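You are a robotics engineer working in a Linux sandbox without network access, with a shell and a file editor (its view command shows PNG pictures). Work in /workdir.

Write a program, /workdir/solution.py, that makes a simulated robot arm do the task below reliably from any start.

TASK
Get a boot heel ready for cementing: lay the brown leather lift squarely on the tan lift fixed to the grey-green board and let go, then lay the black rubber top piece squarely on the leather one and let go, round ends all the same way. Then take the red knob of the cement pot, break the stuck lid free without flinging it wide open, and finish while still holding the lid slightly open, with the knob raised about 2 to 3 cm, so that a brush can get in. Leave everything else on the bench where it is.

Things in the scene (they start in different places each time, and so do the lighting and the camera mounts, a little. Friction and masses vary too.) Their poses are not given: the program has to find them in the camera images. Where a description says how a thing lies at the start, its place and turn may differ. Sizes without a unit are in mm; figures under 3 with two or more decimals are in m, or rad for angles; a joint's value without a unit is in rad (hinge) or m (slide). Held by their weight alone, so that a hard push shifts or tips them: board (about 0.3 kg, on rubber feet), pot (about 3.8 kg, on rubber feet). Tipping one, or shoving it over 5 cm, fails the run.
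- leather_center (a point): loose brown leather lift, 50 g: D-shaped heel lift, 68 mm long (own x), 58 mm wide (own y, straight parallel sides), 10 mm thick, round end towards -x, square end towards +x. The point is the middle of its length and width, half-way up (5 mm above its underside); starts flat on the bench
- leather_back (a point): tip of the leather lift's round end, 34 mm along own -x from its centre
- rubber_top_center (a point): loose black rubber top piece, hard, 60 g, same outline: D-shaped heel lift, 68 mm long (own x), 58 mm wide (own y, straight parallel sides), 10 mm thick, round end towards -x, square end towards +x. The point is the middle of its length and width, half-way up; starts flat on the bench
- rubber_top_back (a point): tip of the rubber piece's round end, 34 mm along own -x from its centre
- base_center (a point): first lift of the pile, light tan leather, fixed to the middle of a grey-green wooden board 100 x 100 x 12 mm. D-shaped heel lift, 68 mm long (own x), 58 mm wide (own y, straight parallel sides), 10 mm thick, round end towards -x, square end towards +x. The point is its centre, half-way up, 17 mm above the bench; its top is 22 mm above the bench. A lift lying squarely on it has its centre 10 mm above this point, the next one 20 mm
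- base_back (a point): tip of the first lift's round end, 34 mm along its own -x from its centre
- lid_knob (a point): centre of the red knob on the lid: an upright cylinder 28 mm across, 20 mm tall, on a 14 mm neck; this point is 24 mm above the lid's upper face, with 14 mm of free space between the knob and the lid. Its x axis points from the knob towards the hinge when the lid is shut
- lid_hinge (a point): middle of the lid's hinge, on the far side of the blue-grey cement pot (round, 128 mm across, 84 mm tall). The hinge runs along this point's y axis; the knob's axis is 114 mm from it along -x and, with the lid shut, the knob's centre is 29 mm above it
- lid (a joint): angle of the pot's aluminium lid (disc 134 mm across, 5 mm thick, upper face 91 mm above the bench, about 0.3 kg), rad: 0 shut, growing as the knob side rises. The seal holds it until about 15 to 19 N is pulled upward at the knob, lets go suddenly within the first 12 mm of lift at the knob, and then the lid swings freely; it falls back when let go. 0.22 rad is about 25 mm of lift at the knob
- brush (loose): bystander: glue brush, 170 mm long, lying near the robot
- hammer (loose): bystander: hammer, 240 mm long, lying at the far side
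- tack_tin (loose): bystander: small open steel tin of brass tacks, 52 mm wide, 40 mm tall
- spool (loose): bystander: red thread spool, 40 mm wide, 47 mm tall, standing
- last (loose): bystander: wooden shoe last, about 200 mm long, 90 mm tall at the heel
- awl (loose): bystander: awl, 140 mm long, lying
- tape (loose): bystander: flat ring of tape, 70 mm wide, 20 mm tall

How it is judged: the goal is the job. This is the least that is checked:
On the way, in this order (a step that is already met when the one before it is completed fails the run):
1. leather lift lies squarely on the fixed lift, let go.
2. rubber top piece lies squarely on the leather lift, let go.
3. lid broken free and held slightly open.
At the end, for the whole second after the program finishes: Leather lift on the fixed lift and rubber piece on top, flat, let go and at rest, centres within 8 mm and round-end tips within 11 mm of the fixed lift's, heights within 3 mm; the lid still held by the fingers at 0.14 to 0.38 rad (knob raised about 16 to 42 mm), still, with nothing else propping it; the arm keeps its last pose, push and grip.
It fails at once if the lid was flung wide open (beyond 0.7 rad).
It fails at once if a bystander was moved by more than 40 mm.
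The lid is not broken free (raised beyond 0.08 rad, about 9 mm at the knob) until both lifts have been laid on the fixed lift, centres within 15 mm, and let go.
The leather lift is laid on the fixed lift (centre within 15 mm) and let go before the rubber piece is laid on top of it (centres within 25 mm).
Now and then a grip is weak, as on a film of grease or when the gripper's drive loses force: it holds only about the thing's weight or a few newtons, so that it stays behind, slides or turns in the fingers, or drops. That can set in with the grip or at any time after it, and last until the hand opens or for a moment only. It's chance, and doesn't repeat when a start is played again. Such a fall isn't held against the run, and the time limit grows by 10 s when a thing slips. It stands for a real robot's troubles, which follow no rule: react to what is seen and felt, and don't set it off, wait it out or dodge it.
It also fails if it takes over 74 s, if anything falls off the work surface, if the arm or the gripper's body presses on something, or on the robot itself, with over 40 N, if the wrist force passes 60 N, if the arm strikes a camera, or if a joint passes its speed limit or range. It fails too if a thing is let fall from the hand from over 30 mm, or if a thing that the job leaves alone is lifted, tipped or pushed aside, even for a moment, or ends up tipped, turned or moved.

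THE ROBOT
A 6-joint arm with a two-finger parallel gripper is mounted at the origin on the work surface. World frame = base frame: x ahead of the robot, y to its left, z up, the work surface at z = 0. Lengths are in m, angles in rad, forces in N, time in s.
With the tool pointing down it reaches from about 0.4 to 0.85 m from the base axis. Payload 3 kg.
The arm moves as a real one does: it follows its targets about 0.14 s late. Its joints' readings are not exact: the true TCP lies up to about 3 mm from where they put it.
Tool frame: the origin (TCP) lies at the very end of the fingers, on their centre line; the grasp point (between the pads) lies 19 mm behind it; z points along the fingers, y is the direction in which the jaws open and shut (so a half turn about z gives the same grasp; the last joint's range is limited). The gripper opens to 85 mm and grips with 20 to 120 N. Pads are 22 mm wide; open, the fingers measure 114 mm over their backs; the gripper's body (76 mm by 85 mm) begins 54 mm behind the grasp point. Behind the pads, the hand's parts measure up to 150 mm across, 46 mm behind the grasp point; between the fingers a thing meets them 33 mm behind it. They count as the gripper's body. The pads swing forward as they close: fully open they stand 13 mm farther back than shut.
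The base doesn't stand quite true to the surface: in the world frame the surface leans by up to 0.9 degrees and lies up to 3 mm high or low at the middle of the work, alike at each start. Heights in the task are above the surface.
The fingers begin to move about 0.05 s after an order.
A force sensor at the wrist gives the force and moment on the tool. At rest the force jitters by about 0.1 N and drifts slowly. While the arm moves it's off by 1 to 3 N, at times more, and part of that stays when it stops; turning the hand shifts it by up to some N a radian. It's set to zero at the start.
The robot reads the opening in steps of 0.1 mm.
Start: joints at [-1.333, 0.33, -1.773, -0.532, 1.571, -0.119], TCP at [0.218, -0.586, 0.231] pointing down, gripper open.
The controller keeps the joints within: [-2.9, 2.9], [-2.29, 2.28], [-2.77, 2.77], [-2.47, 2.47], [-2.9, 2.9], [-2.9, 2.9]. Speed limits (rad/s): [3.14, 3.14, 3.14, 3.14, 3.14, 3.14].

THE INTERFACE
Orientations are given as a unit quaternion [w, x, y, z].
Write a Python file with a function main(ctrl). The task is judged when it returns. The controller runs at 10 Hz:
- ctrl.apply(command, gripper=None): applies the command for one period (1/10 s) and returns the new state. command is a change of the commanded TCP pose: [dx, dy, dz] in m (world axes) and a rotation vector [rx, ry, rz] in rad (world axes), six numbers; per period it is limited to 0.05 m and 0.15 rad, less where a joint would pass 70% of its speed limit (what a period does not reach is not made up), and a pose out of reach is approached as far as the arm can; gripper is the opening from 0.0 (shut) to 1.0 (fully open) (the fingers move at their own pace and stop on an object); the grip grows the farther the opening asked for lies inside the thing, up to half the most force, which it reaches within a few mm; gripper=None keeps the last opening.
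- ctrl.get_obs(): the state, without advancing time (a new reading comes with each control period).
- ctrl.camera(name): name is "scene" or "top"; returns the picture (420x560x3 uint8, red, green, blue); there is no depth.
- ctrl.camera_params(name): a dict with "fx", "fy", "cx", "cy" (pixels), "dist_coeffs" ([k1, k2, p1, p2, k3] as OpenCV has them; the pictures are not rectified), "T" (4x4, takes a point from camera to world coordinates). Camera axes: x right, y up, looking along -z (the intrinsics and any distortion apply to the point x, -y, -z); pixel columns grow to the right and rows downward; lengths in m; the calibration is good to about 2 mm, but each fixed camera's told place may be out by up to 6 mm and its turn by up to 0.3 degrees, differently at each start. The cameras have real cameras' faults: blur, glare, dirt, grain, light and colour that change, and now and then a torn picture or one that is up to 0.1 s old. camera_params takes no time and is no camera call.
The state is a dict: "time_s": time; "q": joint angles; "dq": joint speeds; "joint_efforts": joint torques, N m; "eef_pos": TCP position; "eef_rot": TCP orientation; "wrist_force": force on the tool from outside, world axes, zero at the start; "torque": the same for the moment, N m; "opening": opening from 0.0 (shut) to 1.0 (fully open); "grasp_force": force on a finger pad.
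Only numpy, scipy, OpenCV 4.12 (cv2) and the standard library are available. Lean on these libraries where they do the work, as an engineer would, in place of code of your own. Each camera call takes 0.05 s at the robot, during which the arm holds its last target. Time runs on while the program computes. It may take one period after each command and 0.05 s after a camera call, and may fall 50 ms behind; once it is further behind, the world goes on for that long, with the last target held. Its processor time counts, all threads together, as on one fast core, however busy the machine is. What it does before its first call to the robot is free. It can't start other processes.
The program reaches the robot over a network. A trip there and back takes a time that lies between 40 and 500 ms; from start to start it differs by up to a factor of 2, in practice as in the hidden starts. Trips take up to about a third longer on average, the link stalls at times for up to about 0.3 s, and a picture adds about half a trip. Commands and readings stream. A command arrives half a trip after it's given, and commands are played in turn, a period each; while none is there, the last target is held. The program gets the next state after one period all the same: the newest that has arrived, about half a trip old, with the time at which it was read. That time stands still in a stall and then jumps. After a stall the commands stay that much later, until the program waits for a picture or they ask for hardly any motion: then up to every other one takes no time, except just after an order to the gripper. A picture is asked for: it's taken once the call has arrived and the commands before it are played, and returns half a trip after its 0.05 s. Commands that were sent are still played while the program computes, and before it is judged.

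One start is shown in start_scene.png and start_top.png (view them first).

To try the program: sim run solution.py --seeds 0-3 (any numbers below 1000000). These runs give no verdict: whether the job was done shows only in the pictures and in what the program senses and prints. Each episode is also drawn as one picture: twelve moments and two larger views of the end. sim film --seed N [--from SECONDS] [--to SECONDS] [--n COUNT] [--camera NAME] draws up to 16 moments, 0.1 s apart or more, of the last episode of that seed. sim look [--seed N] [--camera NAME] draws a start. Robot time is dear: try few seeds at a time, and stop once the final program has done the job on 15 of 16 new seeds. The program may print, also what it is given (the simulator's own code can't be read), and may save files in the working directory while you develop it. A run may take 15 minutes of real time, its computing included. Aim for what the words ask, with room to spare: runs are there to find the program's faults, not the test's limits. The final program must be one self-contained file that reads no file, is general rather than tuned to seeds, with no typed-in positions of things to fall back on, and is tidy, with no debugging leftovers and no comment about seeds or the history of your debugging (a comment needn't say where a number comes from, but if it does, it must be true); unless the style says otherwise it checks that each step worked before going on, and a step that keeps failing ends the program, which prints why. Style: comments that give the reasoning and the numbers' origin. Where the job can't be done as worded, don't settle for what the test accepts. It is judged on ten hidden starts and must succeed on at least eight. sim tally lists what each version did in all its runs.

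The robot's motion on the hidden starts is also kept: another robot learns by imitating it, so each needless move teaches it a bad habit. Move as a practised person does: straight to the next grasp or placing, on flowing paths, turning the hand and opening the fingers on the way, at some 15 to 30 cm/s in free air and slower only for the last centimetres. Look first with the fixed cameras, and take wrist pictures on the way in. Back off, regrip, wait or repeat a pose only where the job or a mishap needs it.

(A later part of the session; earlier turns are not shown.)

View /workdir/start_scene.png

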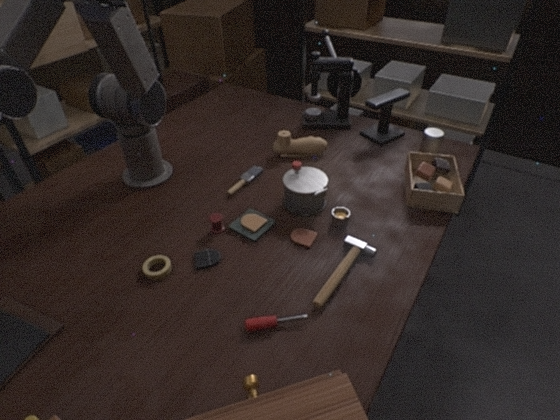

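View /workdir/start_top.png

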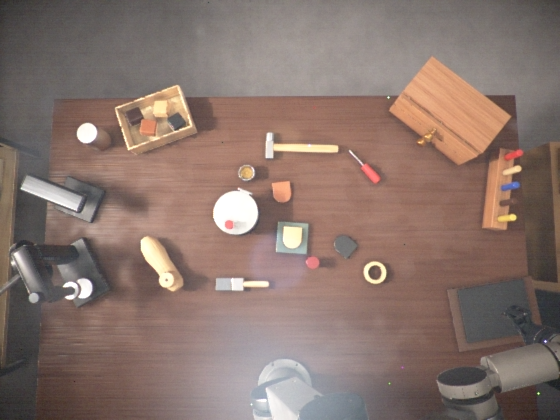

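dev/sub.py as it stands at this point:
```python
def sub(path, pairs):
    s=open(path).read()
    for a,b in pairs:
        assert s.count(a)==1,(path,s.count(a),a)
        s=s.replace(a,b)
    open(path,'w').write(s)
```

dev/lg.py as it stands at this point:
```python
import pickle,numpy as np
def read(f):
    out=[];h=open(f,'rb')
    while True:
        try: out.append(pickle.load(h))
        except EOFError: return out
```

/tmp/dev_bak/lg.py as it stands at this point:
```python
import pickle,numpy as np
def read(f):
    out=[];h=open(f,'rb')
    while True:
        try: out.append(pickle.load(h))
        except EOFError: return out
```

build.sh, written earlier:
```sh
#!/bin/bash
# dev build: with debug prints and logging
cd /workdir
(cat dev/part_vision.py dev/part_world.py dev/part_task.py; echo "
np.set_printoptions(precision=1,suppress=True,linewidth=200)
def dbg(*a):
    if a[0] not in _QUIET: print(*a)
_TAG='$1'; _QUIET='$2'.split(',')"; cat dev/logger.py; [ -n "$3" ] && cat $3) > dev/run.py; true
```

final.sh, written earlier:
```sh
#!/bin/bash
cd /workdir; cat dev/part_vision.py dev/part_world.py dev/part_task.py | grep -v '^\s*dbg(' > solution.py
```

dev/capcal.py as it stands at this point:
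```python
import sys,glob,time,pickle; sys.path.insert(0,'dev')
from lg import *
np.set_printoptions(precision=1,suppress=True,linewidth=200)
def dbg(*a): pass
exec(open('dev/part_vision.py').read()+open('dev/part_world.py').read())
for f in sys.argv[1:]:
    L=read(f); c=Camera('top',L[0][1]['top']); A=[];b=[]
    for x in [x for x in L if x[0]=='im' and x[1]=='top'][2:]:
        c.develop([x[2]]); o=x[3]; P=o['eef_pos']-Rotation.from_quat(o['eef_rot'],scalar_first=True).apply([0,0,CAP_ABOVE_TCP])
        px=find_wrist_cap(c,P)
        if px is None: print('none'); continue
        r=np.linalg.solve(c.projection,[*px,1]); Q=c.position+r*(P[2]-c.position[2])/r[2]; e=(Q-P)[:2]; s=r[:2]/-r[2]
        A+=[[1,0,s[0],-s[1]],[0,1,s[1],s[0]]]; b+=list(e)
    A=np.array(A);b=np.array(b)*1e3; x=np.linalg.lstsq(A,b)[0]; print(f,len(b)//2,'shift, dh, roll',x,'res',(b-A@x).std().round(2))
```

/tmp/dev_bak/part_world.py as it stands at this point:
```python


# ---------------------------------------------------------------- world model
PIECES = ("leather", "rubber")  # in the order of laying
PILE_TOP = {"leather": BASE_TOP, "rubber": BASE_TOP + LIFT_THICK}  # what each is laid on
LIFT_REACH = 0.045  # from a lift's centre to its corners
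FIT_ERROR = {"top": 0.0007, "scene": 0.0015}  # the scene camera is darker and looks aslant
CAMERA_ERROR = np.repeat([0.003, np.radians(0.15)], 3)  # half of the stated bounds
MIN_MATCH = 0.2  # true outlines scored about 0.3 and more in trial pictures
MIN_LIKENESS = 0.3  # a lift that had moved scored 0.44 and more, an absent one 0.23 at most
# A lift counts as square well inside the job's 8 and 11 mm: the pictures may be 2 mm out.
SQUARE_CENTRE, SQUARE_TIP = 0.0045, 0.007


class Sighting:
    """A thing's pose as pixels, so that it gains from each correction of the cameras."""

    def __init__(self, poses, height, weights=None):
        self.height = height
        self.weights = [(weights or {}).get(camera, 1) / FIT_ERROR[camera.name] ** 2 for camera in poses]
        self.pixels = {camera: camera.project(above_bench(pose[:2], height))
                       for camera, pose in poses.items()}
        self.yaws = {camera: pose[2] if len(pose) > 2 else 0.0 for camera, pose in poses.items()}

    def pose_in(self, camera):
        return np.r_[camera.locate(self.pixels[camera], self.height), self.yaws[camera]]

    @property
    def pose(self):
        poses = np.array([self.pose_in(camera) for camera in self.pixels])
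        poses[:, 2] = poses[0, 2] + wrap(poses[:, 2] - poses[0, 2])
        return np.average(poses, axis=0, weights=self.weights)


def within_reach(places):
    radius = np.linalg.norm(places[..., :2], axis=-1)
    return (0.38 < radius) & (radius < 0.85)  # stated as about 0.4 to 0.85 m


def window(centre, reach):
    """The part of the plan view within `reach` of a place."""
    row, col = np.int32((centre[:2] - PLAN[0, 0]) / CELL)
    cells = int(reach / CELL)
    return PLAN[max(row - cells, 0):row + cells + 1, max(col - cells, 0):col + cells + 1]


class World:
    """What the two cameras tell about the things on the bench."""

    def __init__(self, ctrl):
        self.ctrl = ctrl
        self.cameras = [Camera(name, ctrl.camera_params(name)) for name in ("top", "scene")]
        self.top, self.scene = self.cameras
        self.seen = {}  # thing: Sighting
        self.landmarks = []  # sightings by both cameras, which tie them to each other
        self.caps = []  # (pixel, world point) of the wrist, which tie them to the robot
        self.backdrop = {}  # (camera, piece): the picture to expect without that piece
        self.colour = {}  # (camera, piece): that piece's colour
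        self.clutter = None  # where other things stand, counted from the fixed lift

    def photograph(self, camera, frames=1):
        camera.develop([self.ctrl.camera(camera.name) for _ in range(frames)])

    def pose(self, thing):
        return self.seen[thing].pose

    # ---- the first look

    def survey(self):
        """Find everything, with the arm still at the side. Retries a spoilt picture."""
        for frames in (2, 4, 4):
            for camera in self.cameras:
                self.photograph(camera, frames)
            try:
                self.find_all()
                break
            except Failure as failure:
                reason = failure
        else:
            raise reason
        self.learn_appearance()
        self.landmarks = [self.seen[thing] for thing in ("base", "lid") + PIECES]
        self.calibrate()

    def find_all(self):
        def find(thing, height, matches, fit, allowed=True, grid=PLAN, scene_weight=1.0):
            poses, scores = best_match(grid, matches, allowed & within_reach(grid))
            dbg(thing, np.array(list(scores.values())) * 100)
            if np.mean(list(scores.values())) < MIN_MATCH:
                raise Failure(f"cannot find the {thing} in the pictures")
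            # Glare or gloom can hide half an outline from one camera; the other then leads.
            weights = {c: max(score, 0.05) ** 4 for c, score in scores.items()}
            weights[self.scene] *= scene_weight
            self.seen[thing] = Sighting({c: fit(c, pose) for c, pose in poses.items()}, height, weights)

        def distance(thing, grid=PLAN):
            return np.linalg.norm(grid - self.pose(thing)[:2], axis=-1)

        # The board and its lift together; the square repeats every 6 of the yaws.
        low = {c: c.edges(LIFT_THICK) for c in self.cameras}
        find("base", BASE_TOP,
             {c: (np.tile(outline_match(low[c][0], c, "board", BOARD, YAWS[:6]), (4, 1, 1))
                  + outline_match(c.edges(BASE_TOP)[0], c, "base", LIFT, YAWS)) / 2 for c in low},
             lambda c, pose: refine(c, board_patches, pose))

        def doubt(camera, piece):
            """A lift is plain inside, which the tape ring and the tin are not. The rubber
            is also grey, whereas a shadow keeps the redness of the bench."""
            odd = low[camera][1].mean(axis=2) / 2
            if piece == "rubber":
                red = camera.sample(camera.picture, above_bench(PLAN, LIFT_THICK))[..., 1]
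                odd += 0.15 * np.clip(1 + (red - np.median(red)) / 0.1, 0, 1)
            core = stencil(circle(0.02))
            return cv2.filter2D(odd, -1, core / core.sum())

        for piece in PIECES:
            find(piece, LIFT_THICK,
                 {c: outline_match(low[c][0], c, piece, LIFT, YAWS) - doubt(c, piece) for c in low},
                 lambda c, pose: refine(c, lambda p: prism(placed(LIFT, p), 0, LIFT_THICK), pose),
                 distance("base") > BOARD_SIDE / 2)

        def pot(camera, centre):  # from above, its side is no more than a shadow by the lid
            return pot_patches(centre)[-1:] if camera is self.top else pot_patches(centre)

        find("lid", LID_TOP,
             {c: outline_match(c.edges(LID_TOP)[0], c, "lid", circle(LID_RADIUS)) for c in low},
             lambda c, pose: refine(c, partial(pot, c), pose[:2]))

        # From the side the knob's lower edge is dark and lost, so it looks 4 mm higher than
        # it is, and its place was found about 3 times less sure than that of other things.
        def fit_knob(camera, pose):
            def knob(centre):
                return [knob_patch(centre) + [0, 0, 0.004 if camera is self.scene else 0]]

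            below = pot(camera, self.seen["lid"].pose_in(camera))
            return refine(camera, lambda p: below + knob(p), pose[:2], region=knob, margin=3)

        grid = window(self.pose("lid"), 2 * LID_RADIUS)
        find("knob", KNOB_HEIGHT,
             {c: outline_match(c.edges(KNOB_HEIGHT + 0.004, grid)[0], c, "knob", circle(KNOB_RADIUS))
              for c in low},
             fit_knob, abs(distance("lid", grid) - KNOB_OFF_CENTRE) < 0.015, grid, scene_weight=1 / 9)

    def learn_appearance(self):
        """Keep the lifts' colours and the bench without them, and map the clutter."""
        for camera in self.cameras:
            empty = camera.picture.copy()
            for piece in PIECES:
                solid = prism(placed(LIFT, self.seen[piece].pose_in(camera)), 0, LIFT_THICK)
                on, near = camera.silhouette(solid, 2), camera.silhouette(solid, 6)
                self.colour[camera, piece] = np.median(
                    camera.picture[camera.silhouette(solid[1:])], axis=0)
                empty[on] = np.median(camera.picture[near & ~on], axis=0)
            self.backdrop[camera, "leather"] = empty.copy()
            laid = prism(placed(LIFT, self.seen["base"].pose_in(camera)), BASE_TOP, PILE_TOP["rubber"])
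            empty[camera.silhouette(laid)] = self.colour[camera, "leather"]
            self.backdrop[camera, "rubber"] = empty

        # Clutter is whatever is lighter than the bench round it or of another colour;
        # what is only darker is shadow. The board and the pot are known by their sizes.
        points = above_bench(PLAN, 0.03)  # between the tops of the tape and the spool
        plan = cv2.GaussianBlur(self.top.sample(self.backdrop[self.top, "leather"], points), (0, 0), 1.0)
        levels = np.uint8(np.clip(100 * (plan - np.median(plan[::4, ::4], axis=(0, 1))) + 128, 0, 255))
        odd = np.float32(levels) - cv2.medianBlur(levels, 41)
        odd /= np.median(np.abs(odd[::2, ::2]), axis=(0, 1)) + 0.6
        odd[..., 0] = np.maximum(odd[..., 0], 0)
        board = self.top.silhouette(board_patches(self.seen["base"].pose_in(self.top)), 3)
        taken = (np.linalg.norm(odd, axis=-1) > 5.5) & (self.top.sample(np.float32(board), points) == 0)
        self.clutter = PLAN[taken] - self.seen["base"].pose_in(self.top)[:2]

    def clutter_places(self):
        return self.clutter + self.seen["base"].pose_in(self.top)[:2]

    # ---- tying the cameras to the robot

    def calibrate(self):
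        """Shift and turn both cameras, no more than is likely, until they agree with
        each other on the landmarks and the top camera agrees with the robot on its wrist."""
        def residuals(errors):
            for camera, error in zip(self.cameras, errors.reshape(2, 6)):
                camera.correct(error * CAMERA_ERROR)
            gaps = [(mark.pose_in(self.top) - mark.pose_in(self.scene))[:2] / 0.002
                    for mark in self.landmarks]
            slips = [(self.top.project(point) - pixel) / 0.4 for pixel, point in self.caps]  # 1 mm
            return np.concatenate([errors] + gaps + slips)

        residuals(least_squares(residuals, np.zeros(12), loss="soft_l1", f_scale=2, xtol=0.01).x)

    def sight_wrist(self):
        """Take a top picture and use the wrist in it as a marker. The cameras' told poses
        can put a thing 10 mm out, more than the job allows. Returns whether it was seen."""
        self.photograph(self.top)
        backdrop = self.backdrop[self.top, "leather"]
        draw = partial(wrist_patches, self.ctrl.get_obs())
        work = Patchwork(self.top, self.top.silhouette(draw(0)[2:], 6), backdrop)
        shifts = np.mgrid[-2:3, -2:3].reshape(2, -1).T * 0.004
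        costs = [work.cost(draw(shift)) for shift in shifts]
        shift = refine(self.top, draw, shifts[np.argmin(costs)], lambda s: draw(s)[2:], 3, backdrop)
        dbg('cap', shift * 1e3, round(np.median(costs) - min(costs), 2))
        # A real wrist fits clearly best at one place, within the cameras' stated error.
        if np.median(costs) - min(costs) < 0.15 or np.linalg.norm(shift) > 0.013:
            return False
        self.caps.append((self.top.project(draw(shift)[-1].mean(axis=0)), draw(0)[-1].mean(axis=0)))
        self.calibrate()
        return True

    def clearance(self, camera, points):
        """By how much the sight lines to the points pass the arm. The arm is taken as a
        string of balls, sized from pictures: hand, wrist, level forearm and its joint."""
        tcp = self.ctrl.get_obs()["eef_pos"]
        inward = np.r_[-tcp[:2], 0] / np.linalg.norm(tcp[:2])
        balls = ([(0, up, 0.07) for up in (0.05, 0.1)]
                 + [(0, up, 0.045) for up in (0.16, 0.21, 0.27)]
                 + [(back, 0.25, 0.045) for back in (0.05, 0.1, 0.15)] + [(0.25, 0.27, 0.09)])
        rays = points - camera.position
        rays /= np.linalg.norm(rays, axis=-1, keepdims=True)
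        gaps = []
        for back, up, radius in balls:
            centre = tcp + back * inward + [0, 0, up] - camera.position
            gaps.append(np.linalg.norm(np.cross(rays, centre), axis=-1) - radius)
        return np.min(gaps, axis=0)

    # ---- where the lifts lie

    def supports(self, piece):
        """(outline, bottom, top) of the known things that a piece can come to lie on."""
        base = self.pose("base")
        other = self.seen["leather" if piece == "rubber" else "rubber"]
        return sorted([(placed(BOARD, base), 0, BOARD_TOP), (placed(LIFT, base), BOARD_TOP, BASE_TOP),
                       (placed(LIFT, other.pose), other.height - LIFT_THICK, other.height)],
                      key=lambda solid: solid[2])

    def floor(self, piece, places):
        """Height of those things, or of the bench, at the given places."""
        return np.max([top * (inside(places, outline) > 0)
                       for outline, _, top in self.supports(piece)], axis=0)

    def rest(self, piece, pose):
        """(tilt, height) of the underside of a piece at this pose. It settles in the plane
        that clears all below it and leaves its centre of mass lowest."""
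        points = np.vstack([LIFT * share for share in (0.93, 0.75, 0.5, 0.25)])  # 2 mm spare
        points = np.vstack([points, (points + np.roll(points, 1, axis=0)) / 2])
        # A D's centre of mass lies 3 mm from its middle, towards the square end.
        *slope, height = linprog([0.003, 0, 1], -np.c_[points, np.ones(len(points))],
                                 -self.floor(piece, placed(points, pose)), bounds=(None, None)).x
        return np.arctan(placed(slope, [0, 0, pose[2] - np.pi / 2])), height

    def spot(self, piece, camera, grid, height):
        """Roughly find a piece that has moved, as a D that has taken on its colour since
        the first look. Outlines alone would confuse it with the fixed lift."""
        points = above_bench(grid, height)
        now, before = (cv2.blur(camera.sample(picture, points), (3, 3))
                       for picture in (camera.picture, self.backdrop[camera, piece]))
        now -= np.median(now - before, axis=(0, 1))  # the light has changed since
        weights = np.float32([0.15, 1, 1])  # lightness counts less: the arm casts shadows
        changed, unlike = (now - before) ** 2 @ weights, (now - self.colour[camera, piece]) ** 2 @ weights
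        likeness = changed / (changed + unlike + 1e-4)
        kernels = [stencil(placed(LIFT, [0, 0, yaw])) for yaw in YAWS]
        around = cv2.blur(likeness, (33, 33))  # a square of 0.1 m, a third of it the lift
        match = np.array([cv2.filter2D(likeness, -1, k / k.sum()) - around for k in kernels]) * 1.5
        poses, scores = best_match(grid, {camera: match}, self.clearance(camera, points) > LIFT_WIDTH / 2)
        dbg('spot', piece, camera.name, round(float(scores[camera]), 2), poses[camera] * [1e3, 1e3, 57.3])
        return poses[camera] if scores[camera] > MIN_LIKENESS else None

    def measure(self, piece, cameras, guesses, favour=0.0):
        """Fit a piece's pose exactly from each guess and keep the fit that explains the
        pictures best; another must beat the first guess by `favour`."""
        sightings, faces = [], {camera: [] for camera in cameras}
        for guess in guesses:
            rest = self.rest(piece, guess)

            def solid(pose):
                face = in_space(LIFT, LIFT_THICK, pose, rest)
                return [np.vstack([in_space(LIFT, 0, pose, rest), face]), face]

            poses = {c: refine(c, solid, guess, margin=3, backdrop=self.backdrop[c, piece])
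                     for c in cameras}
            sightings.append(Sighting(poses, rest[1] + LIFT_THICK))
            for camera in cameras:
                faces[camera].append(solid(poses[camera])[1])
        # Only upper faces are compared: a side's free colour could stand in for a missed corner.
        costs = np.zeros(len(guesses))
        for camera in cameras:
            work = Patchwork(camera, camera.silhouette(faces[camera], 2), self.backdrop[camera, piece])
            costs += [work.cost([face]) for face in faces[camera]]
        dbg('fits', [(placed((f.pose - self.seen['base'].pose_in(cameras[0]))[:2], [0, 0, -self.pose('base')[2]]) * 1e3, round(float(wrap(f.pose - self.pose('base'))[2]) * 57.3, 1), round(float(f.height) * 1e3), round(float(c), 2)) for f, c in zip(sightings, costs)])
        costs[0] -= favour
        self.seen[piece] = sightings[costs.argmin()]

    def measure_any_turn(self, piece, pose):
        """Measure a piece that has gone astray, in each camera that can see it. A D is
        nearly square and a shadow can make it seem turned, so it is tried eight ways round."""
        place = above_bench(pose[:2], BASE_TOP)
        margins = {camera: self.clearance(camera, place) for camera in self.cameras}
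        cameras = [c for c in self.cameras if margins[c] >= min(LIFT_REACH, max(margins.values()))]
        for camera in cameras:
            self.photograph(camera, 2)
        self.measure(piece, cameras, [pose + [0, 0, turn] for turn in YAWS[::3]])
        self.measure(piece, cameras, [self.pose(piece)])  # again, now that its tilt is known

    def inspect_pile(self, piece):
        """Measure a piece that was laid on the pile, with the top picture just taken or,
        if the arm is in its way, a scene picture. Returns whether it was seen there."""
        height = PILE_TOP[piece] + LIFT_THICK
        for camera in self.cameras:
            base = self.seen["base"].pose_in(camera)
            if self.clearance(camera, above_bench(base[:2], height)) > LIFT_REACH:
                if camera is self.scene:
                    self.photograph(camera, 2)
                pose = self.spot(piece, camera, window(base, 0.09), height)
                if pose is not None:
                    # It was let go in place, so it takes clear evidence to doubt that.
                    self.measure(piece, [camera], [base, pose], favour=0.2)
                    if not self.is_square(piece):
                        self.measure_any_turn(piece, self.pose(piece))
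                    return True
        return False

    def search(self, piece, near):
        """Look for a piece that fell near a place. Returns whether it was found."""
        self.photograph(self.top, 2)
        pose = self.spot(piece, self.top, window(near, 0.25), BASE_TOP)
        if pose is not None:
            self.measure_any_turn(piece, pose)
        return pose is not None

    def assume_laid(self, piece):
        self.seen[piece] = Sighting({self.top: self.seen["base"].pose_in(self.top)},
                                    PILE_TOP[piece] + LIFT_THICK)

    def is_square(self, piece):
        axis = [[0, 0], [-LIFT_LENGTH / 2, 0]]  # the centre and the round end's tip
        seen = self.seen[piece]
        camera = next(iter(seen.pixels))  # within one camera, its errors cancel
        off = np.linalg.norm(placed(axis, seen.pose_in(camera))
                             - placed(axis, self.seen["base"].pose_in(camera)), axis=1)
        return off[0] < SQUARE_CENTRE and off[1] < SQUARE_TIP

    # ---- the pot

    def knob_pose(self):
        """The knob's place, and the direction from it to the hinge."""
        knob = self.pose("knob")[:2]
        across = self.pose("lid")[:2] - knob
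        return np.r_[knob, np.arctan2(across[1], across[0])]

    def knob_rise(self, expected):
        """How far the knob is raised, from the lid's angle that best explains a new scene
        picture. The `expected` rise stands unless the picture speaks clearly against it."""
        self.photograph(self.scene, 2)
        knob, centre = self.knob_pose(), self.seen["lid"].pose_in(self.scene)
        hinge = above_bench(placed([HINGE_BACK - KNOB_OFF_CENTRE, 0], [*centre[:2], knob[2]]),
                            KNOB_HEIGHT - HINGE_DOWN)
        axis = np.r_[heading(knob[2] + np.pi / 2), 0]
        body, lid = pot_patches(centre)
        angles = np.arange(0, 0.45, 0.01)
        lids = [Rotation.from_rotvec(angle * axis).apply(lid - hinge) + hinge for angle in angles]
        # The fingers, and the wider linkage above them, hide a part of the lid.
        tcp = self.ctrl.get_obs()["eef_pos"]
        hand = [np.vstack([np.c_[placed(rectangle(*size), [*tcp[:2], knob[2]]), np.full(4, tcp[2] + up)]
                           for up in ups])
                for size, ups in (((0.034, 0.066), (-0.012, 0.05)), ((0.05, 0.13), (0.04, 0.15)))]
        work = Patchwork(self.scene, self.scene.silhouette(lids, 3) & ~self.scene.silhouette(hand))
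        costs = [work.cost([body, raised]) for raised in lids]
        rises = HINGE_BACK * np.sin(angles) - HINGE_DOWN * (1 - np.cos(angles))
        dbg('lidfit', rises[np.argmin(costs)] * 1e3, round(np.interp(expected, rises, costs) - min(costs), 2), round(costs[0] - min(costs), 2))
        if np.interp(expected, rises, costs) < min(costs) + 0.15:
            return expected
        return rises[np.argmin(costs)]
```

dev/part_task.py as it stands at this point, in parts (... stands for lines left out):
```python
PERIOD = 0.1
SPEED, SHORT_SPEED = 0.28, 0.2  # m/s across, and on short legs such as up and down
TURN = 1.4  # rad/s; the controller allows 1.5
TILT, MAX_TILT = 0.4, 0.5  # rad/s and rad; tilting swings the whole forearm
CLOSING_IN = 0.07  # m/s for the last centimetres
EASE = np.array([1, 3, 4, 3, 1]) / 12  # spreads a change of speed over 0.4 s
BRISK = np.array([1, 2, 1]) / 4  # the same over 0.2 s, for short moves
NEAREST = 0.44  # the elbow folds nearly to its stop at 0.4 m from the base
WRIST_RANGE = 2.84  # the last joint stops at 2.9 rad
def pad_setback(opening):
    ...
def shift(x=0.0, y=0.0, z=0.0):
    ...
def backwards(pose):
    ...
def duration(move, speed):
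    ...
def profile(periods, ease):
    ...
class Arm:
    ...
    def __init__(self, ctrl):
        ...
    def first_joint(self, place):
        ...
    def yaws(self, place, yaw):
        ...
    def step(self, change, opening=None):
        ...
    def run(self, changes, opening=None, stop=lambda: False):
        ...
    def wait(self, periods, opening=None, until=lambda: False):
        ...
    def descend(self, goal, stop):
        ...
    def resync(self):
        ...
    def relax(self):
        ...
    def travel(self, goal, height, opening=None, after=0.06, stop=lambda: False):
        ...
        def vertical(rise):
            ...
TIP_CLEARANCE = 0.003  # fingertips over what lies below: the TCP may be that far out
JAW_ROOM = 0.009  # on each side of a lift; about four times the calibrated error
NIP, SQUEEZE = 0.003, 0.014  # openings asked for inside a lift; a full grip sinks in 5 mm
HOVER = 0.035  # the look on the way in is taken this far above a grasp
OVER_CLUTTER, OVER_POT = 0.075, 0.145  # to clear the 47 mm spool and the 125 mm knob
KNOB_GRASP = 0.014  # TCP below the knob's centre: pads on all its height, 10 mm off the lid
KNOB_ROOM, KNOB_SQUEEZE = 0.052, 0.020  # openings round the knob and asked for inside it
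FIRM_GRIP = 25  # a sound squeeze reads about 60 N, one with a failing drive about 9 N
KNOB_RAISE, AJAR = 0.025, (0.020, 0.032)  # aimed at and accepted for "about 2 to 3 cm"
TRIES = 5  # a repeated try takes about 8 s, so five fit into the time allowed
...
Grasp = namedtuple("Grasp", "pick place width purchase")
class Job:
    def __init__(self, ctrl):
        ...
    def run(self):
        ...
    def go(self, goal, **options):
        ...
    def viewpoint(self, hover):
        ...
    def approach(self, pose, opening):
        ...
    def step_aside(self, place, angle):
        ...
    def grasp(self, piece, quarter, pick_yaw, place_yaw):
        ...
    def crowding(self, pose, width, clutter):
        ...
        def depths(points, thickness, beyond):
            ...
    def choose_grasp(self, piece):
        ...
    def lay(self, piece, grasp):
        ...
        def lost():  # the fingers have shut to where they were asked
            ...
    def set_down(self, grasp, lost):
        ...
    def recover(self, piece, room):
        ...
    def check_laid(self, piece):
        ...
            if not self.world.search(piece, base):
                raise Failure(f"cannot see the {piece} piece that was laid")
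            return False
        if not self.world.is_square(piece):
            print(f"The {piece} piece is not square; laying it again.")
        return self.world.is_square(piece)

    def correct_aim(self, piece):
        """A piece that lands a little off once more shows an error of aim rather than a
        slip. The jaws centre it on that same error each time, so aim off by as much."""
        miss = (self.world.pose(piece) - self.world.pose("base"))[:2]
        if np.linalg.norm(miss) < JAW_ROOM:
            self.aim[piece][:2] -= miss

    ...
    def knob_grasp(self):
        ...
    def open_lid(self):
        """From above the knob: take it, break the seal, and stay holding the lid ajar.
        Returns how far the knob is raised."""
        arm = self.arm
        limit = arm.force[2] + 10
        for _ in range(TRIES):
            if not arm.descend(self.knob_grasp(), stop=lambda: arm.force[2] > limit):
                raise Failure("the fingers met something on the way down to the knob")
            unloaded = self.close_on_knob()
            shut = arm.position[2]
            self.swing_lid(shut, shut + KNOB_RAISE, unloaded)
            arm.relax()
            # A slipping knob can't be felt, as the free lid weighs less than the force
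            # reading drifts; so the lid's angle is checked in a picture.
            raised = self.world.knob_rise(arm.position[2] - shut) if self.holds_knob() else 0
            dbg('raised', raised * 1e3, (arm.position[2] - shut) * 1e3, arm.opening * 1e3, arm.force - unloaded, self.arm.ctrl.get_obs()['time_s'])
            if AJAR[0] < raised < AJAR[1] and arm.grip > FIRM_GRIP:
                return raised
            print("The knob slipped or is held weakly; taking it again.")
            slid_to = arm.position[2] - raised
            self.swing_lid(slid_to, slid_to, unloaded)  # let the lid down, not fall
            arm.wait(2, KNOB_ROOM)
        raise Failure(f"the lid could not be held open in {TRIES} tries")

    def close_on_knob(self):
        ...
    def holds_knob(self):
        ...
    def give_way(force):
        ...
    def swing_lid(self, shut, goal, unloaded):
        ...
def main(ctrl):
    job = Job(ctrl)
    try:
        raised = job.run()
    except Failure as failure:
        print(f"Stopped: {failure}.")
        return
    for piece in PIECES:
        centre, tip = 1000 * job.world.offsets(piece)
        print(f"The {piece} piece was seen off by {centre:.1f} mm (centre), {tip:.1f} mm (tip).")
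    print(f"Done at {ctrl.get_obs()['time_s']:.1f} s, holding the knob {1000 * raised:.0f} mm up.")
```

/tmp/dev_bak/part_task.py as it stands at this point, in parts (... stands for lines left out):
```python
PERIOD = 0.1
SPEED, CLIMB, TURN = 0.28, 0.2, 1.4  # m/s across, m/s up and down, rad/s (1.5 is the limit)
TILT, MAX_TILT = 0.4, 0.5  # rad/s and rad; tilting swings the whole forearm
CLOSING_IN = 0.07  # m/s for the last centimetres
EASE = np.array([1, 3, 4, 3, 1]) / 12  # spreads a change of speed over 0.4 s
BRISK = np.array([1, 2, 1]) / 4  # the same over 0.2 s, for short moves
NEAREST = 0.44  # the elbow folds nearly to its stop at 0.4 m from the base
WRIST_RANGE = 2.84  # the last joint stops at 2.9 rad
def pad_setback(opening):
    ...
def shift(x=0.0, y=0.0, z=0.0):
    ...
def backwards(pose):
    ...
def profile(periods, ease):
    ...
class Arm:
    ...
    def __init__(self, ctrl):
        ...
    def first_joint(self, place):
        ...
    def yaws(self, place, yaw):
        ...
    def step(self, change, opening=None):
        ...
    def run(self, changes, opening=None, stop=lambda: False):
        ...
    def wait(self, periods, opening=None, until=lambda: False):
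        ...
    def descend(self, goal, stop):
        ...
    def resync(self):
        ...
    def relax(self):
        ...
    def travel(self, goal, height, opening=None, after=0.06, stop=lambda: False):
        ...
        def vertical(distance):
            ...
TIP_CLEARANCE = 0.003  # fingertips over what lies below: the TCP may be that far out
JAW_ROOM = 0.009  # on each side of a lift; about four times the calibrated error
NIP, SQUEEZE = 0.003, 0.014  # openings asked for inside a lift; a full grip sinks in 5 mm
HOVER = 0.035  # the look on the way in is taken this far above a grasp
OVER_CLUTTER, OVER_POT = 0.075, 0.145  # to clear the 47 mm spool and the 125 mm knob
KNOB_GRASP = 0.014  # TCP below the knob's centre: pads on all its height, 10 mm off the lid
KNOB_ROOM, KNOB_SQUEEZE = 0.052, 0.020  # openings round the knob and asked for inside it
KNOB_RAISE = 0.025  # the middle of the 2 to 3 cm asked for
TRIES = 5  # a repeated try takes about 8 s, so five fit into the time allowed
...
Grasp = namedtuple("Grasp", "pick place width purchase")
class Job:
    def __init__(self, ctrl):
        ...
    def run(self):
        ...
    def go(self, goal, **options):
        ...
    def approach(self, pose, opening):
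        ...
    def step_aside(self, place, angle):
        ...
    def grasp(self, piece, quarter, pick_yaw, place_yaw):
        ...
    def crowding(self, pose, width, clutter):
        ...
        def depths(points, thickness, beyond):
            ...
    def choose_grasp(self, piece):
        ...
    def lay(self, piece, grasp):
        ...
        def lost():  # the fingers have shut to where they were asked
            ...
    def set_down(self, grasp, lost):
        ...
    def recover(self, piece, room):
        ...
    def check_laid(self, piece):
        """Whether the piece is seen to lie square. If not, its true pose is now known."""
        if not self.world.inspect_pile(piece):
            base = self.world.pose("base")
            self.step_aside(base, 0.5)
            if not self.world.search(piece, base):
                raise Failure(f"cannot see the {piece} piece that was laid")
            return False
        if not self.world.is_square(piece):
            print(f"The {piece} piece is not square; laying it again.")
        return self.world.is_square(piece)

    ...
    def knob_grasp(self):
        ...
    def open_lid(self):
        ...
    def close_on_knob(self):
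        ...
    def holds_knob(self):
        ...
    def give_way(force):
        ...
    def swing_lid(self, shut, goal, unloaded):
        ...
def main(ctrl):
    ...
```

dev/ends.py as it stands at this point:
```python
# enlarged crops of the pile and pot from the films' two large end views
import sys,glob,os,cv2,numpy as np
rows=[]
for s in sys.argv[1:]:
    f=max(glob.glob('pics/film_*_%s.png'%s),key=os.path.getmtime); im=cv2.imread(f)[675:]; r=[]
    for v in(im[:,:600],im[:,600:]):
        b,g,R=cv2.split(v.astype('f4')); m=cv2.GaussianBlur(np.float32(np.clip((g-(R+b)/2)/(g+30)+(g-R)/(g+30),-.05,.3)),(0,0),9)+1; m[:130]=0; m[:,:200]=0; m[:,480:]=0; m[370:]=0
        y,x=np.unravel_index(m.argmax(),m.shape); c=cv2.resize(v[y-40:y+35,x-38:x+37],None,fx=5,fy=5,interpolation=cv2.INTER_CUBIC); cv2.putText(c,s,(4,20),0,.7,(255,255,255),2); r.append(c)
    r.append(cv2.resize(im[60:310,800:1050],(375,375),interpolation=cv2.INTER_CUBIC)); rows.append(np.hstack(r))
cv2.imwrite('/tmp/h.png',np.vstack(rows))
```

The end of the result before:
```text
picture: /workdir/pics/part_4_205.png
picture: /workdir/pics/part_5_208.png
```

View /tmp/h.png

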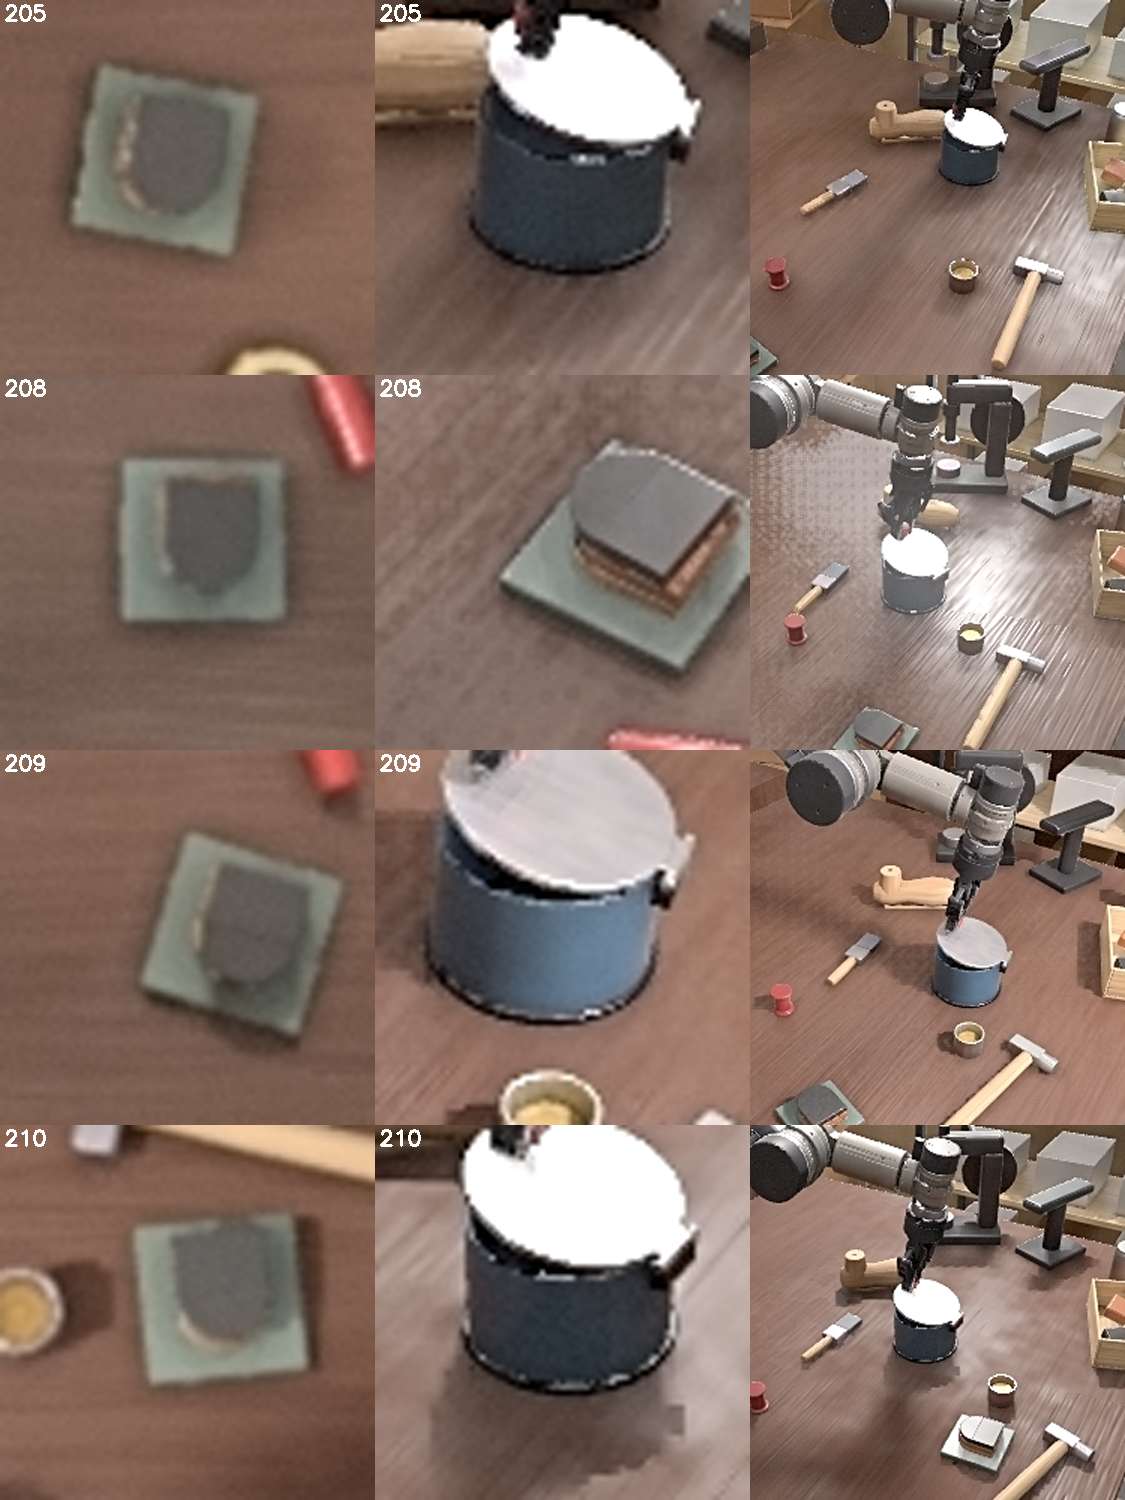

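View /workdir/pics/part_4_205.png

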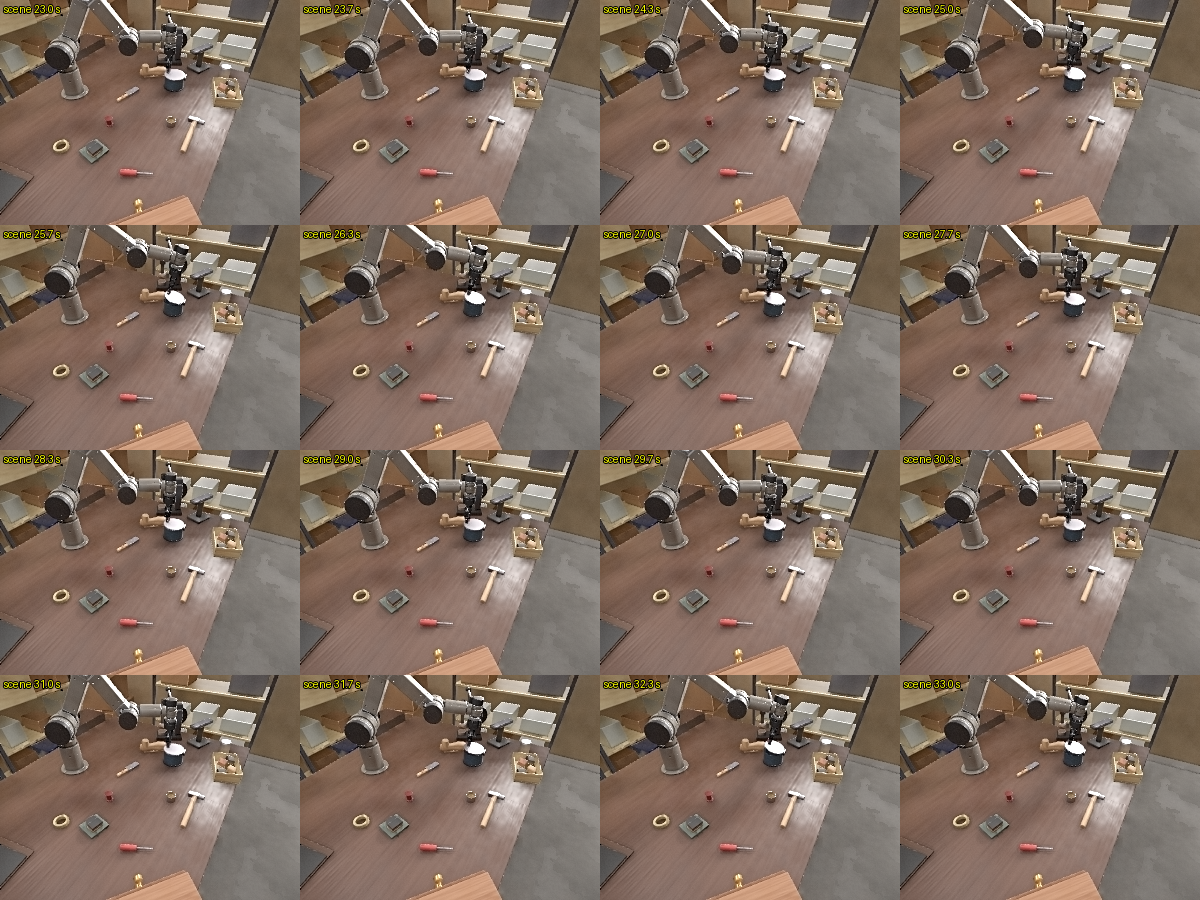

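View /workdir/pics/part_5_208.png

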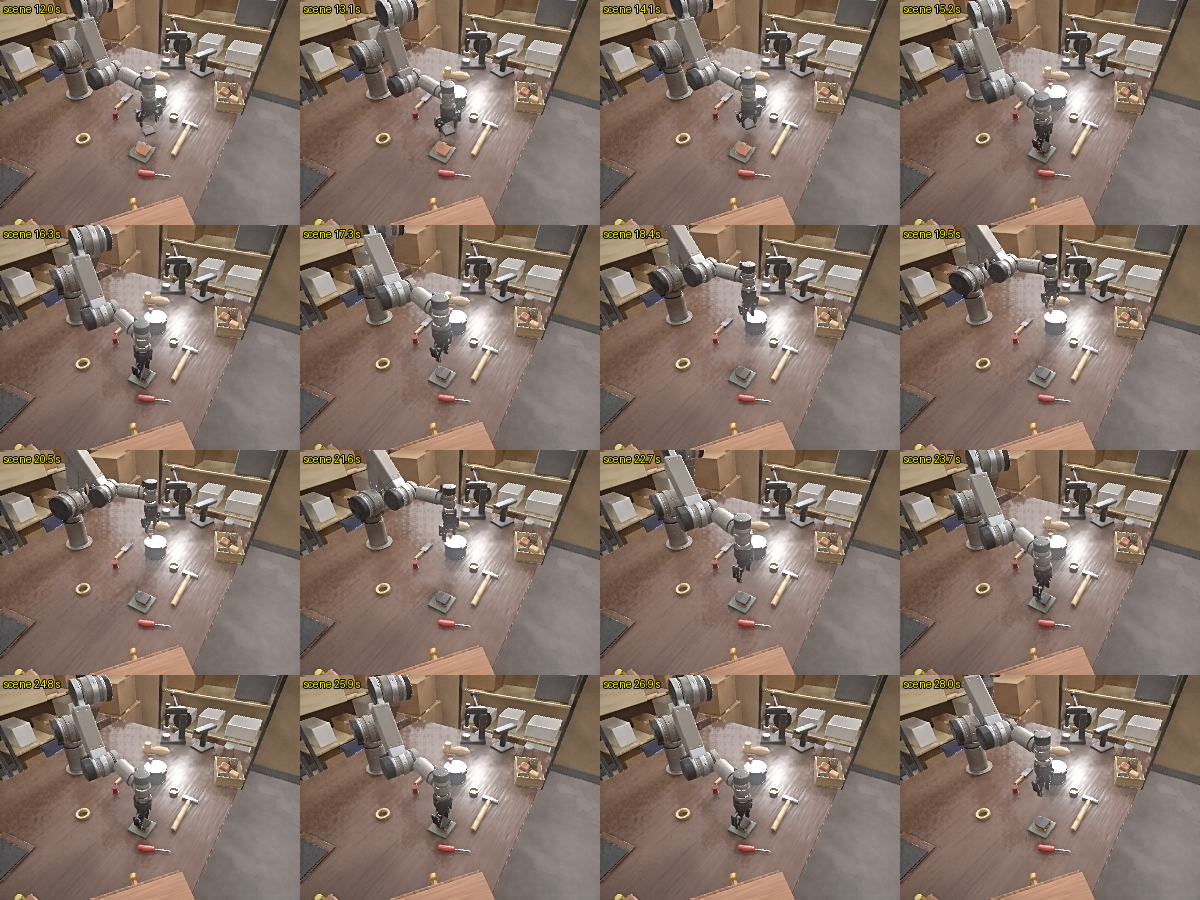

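```bash
cd /workdir && python3 - <<'EOF'
import sys; sys.path.insert(0,'dev')
from sub import sub
sub('dev/part_world.py',[
('''        picture. The `expected` rise stands unless the picture speaks clearly against it."""''',
'''        picture. The hand's own rise is `expected`. The knob can only have stayed behind that,
        and is taken to have done so only if the picture says so clearly."""'''),
('''        return rises[np.argmin(costs)]''','''        return min(rises[np.argmin(costs)], expected)''')])
sub('dev/part_task.py',[
('''            print("The knob slipped or is held weakly; taking it again.")
''','''            print(f"The knob is {1000 * raised:.0f} mm up, held with {arm.grip:.0f} N; "
                  "taking it again.")
'''),
('''            print(f"The {piece} piece is not square; laying it again.")
''','''            print(f"{self.describe(piece)}; laying it again.")
'''),
('''    def correct_aim(self''','''    def describe(self, piece):
        centre, tip = 1000 * self.world.offsets(piece)
        return f"The {piece} piece was seen {centre:.1f} mm off at its centre, {tip:.1f} at its tip"

    def correct_aim(self'''),
('''        centre, tip = 1000 * job.world.offsets(piece)
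        print(f"The {piece} piece was seen off by {centre:.1f} mm (centre), {tip:.1f} mm (tip).")
''','''        print(f"{job.describe(piece)}.")
''')])
EOF
cat > dev/inject4.py <<'EOF'

# ---- dev-only fault injection: every wrist sighting is 5 mm off to the side
_fc=find_cap
def find_cap(c,p):
    r=_fc(c,p); return r if r is None else r+[2.1,0]
EOF
dev/build.sh r "base,leather,rubber,lid,knob,hover,close,swing,options,spot,fits,set down,grip" dev/inject4.py; sim run dev/run.py --seeds 15
```

```text
seed 15: ran (34.9 s, 1.72 s of it while the program computed)
  peaks (forces smoothed over 0.04 s; joint_speed as a share of its limit): {'wrist_N': 31.54, 'joint_speed': 0.51}
  printed:
    log /workdir/log/r_25097
    cap [ 0.6 -1.4] 0.52
    cap [0.6 5.4] 0.51
    The leather piece was seen 5.1 mm off at its centre, 5.3 at its tip; laying it again.
    cap [0.4 4.6] 0.42
    cap [-0.1  4.6] 0.51
    cap [-0.4  4.9] 0.43
    lidfit 24.179203061806664 0.13 2.34
    raised 26.948978121354493 26.085525325744236 25.86826697892272 [ 5.3  7.2 -7.4] 32.1417
    The leather piece was seen 2.4 mm off at its centre, 3.2 at its tip.
    The rubber piece was seen 3.6 mm off at its centre, 3.9 at its tip.
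    Done at 32.1 s, holding the knob 27 mm up.
    after end: drift [0. 0. 0. 0. 0.] grip [25.9 60.7] [ 4.5  6.8 -7.2]
seed 15 drawn, picture: /workdir/pics/film_109_15.png
1 run
```

```bash
cd /workdir && dev/final.sh; awk 'length>100{print FNR": "length}' solution.py; grep -n "dbg\|seed" solution.py; md5sum solution.py
sed '/^for f in sorted/,$d' dev/t27.py > dev/t34.py; cat >> dev/t34.py <<'EOF'
j=Job(C(pickle.load(open('data/p002.pkl','rb')))); w=j.world; w.survey()
w.seen['leather']=Sighting({w.top:w.seen['base'].pose_in(w.top)+[0,.005,0]},.032); ch=j.choose_grasp('leather'); a=j.grasp('leather',*ch); j.correct_aim('leather'); b=j.grasp('leather',*ch)
print(j.describe('leather'),((b.pick-a.pick)*1e3).round(1),((b.place-a.place)*1e3).round(1))
EOF
OMP_NUM_THREADS=1 python3 dev/t34.py
sed -i 's/np.clip((g-(R+b)\/2)\/(g+30)+(g-R)\/(g+30),-.05,.3)/(g>R+2)\&(g>b+1)/' dev/ends.py
sim run solution.py --seeds 211-214 && python3 dev/ends.py 211 212 213 214
```

View /tmp/h.png

```text
a3e4dbc7bd3e1c823bbda93d1338b283  solution.py
The leather piece was seen 5.0 mm off at its centre, 5.0 at its tip [-0.3 -4.7  0.   0.   0.   0. ] [-0.3 -4.7  0.   0.   0.   0. ]
seed 211: ran (24.65 s, 1.02 s of it while the program computed)
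  peaks (forces smoothed over 0.04 s; joint_speed as a share of its limit): {'wrist_N': 33.48, 'joint_speed': 0.45}
  printed:
    The leather piece was seen 1.1 mm off at its centre, 1.1 at its tip.
    The rubber piece was seen 1.6 mm off at its centre, 0.8 at its tip.
    Done at 23.3 s, holding the knob 27 mm up.
seed 212: ran (25.27 s, 1.05 s of it while the program computed)
  peaks (forces smoothed over 0.04 s; joint_speed as a share of its limit): {'wrist_N': 18.2, 'joint_speed': 0.49}
  printed:
    The leather piece was seen 1.0 mm off at its centre, 0.9 at its tip.
    The rubber piece was seen 0.2 mm off at its centre, 0.3 at its tip.
    Done at 23.9 s, holding the knob 26 mm up.
seed 213: ran (26.62 s, 1.09 s of it while the program computed)
  peaks (forces smoothed over 0.04 s; joint_speed as a share of its limit): {'wrist_N': 32.47, 'joint_speed': 0.32}
  printed:
    The leather piece was seen 2.6 mm off at its centre, 2.6 at its tip.
    The rubber piece was seen 0.8 mm off at its centre, 1.8 at its tip.
    Done at 25.3 s, holding the knob 25 mm up.
seed 214: ran (27.42 s, 1.08 s of it while the program computed)
  peaks (forces smoothed over 0.04 s; joint_speed as a share of its limit): {'wrist_N': 47.48, 'joint_speed': 0.41}
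  printed:
    The leather piece was seen 0.9 mm off at its centre, 1.0 at its tip.
    The rubber piece was seen 0.3 mm off at its centre, 0.7 at its tip.
    Done at 26.1 s, holding the knob 25 mm up.
seed 211 drawn, picture: /workdir/pics/film_113_211.png
seed 212 drawn, picture: /workdir/pics/film_113_212.png
seed 213 drawn, picture: /workdir/pics/film_113_213.png
seed 214 drawn, picture: /workdir/pics/film_113_214.png
4 run
```

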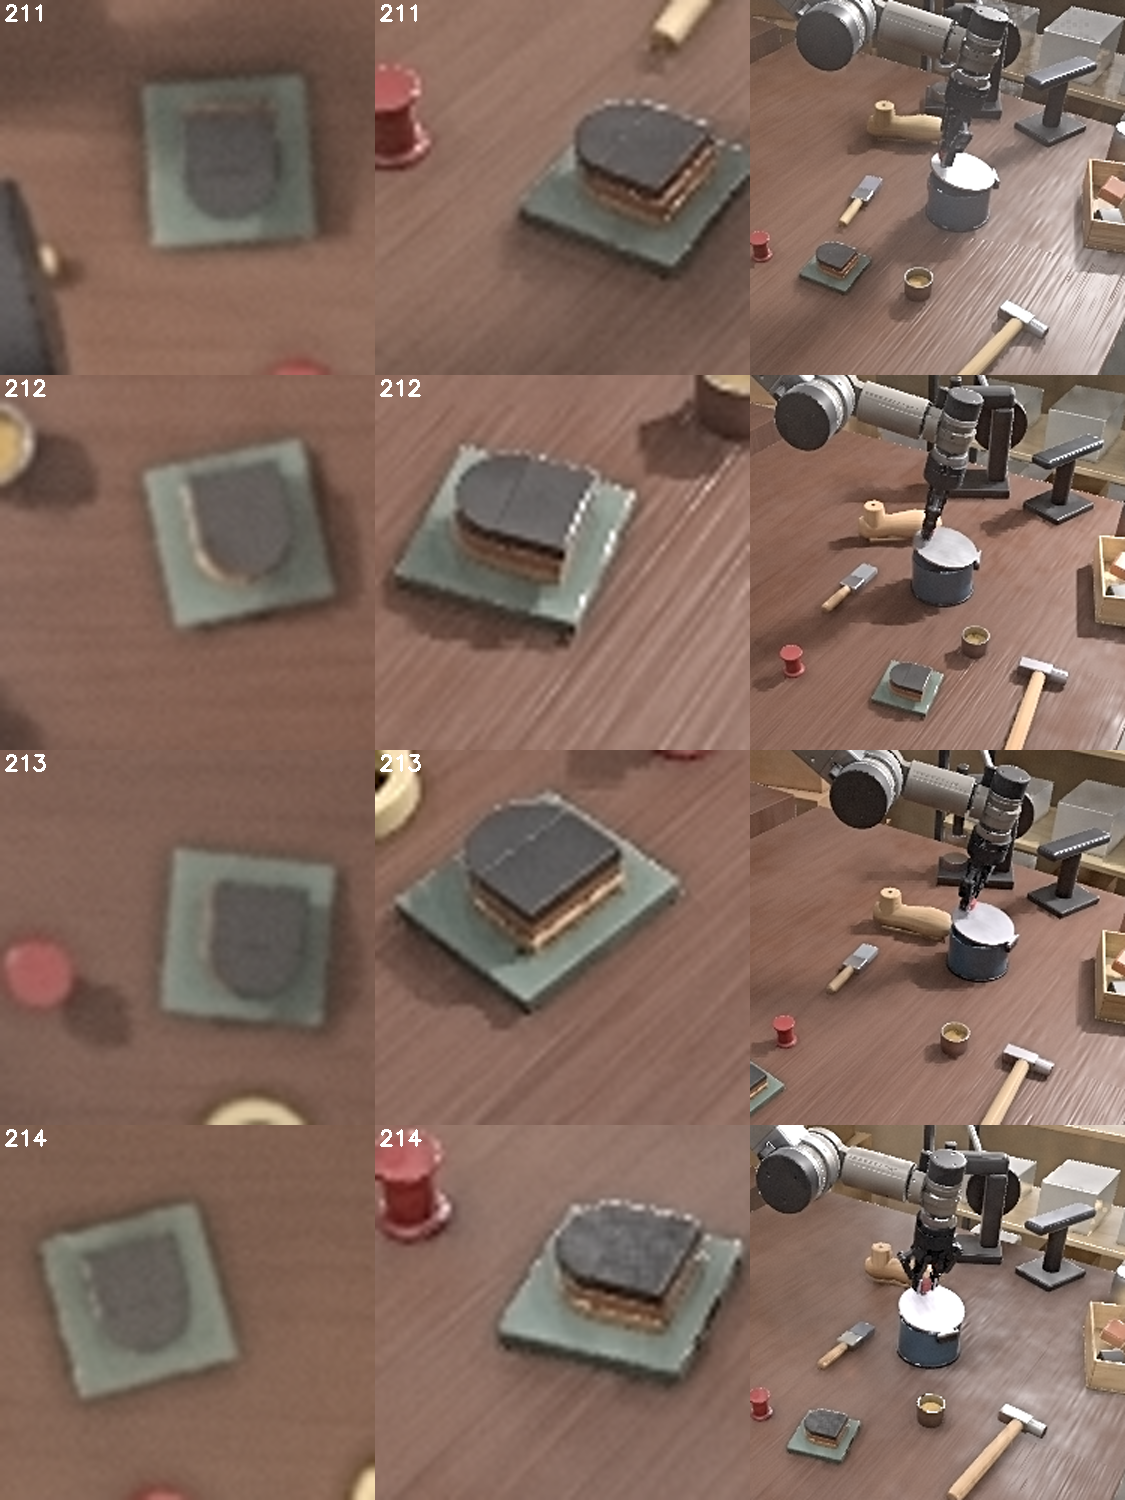

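```bash
cd /workdir && dev/build.sh s "base,leather,rubber,lid,knob,hover,options,spot,fits,swing"; sim run dev/run.py --seeds 214; python3 - <<'EOF'
import sys,glob; sys.path.insert(0,'dev')
from lg import *
for f in sorted(glob.glob('log/[o-s]_*')):
    st=[x[3] for x in read(f) if x[0]=='step']; F=np.array([np.linalg.norm(o['wrist_force']) for o in st]); print(f,[(round(st[i]['time_s'],1),round(F[i]),round(st[i]['opening']*85)) for i in range(1,len(F)-1) if F[i]>15 and F[i]==F[max(0,i-8):i+8].max()])
EOF
```

```text
seed 214: ran (29.12 s, 1.37 s of it while the program computed)
  peaks (forces smoothed over 0.04 s; joint_speed as a share of its limit): {'wrist_N': 46.81, 'joint_speed': 0.41}
  printed:
    log /workdir/log/s_40608
    cap [-0.9 -3.6] 0.54
    grip leather 55.7 34.0 [-1.7 -1.4  6.7] [ 0.5 -0.4  1.1] 6.1583
    set down 1.0 [-0.4 -0.4 -0.4 -0.5 -0.2 -0.3 -0.1 -0.2 -0.3] [0.1 1.3 4.2] [-0.  -0.2  2.2] 10.4583
    cap [-0.4 -0.1] 0.48
    grip rubber 56.0 47.0 [-17.9  -1.6  26.8] [ 0.4 -0.3  1.1] 14.8083
    set down 0.5 [-0.6 -0.7 -0.7 -0.6 -0.3 -0.  -0.4 -0.6 -0.4 -0.5] [-0.   2.3  5.4] [ 0.1 -0.3  2.2] 18.3083
    cap [ 0.6 -0.4] 0.56
    close 52.0 0.0 [0.2 0.3 0.2]
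    close 49.0 0.0 [ 0.  -0.2 -0.5]
    close 46.0 0.0 [0.1 0.3 0.1]
    close 43.0 0.0 [-0.1 -0.1 -0. ]
    close 40.1 0.0 [-0.  -0.   0.2]
    close 37.0 0.0 [ 0.1  0.1 -0.2]
    close 34.0 0.0 [-0.1  0.1  0.2]
    close 31.1 4.4 [-6.8 -6.   8.5]
    close 28.3 9.8 [-11.5 -15.9  23.6]
    lidfit 28.33249228160657 0.06 1.43
    raised 25.469292580482055 25.44550323311892 25.86826697892272 [-12.6   5.1   3.6] 26.3667
    The leather piece was seen 0.5 mm off at its centre, 0.9 at its tip.
    The rubber piece was seen 0.3 mm off at its centre, 0.7 at its tip.
    Done at 26.4 s, holding the knob 25 mm up.
    after end: drift [0.  0.  0.1 0.  0. ] grip [25.9 61.5] [-12.5   4.5   3.8]
seed 214 drawn, picture: /workdir/pics/film_114_214.png
1 run
log/o_25097.pkl [(12.7, 19, 56), (16.1, 19, 55), (22.5, 16, 26)]
log/o_48832.pkl [(13.3, 25, 56), (23.0, 20, 26)]
log/p_48832.pkl [(9.7, 15, 53), (13.3, 27, 56), (27.6, 19, 26), (31.4, 30, 26), (33.9, 20, 26)]
log/q_48378.pkl [(18.1, 16, 56), (20.4, 19, 54), (24.4, 23, 56), (34.0, 15, 27)]
log/r_25097.pkl [(8.5, 30, 54), (16.6, 21, 62), (20.1, 21, 56), (23.6, 19, 55), (29.2, 21, 28), (30.5, 22, 26)]
log/s_40608.pkl [(10.7, 24, 53), (15.1, 32, 56), (18.5, 28, 55), (23.4, 48, 28)]
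```

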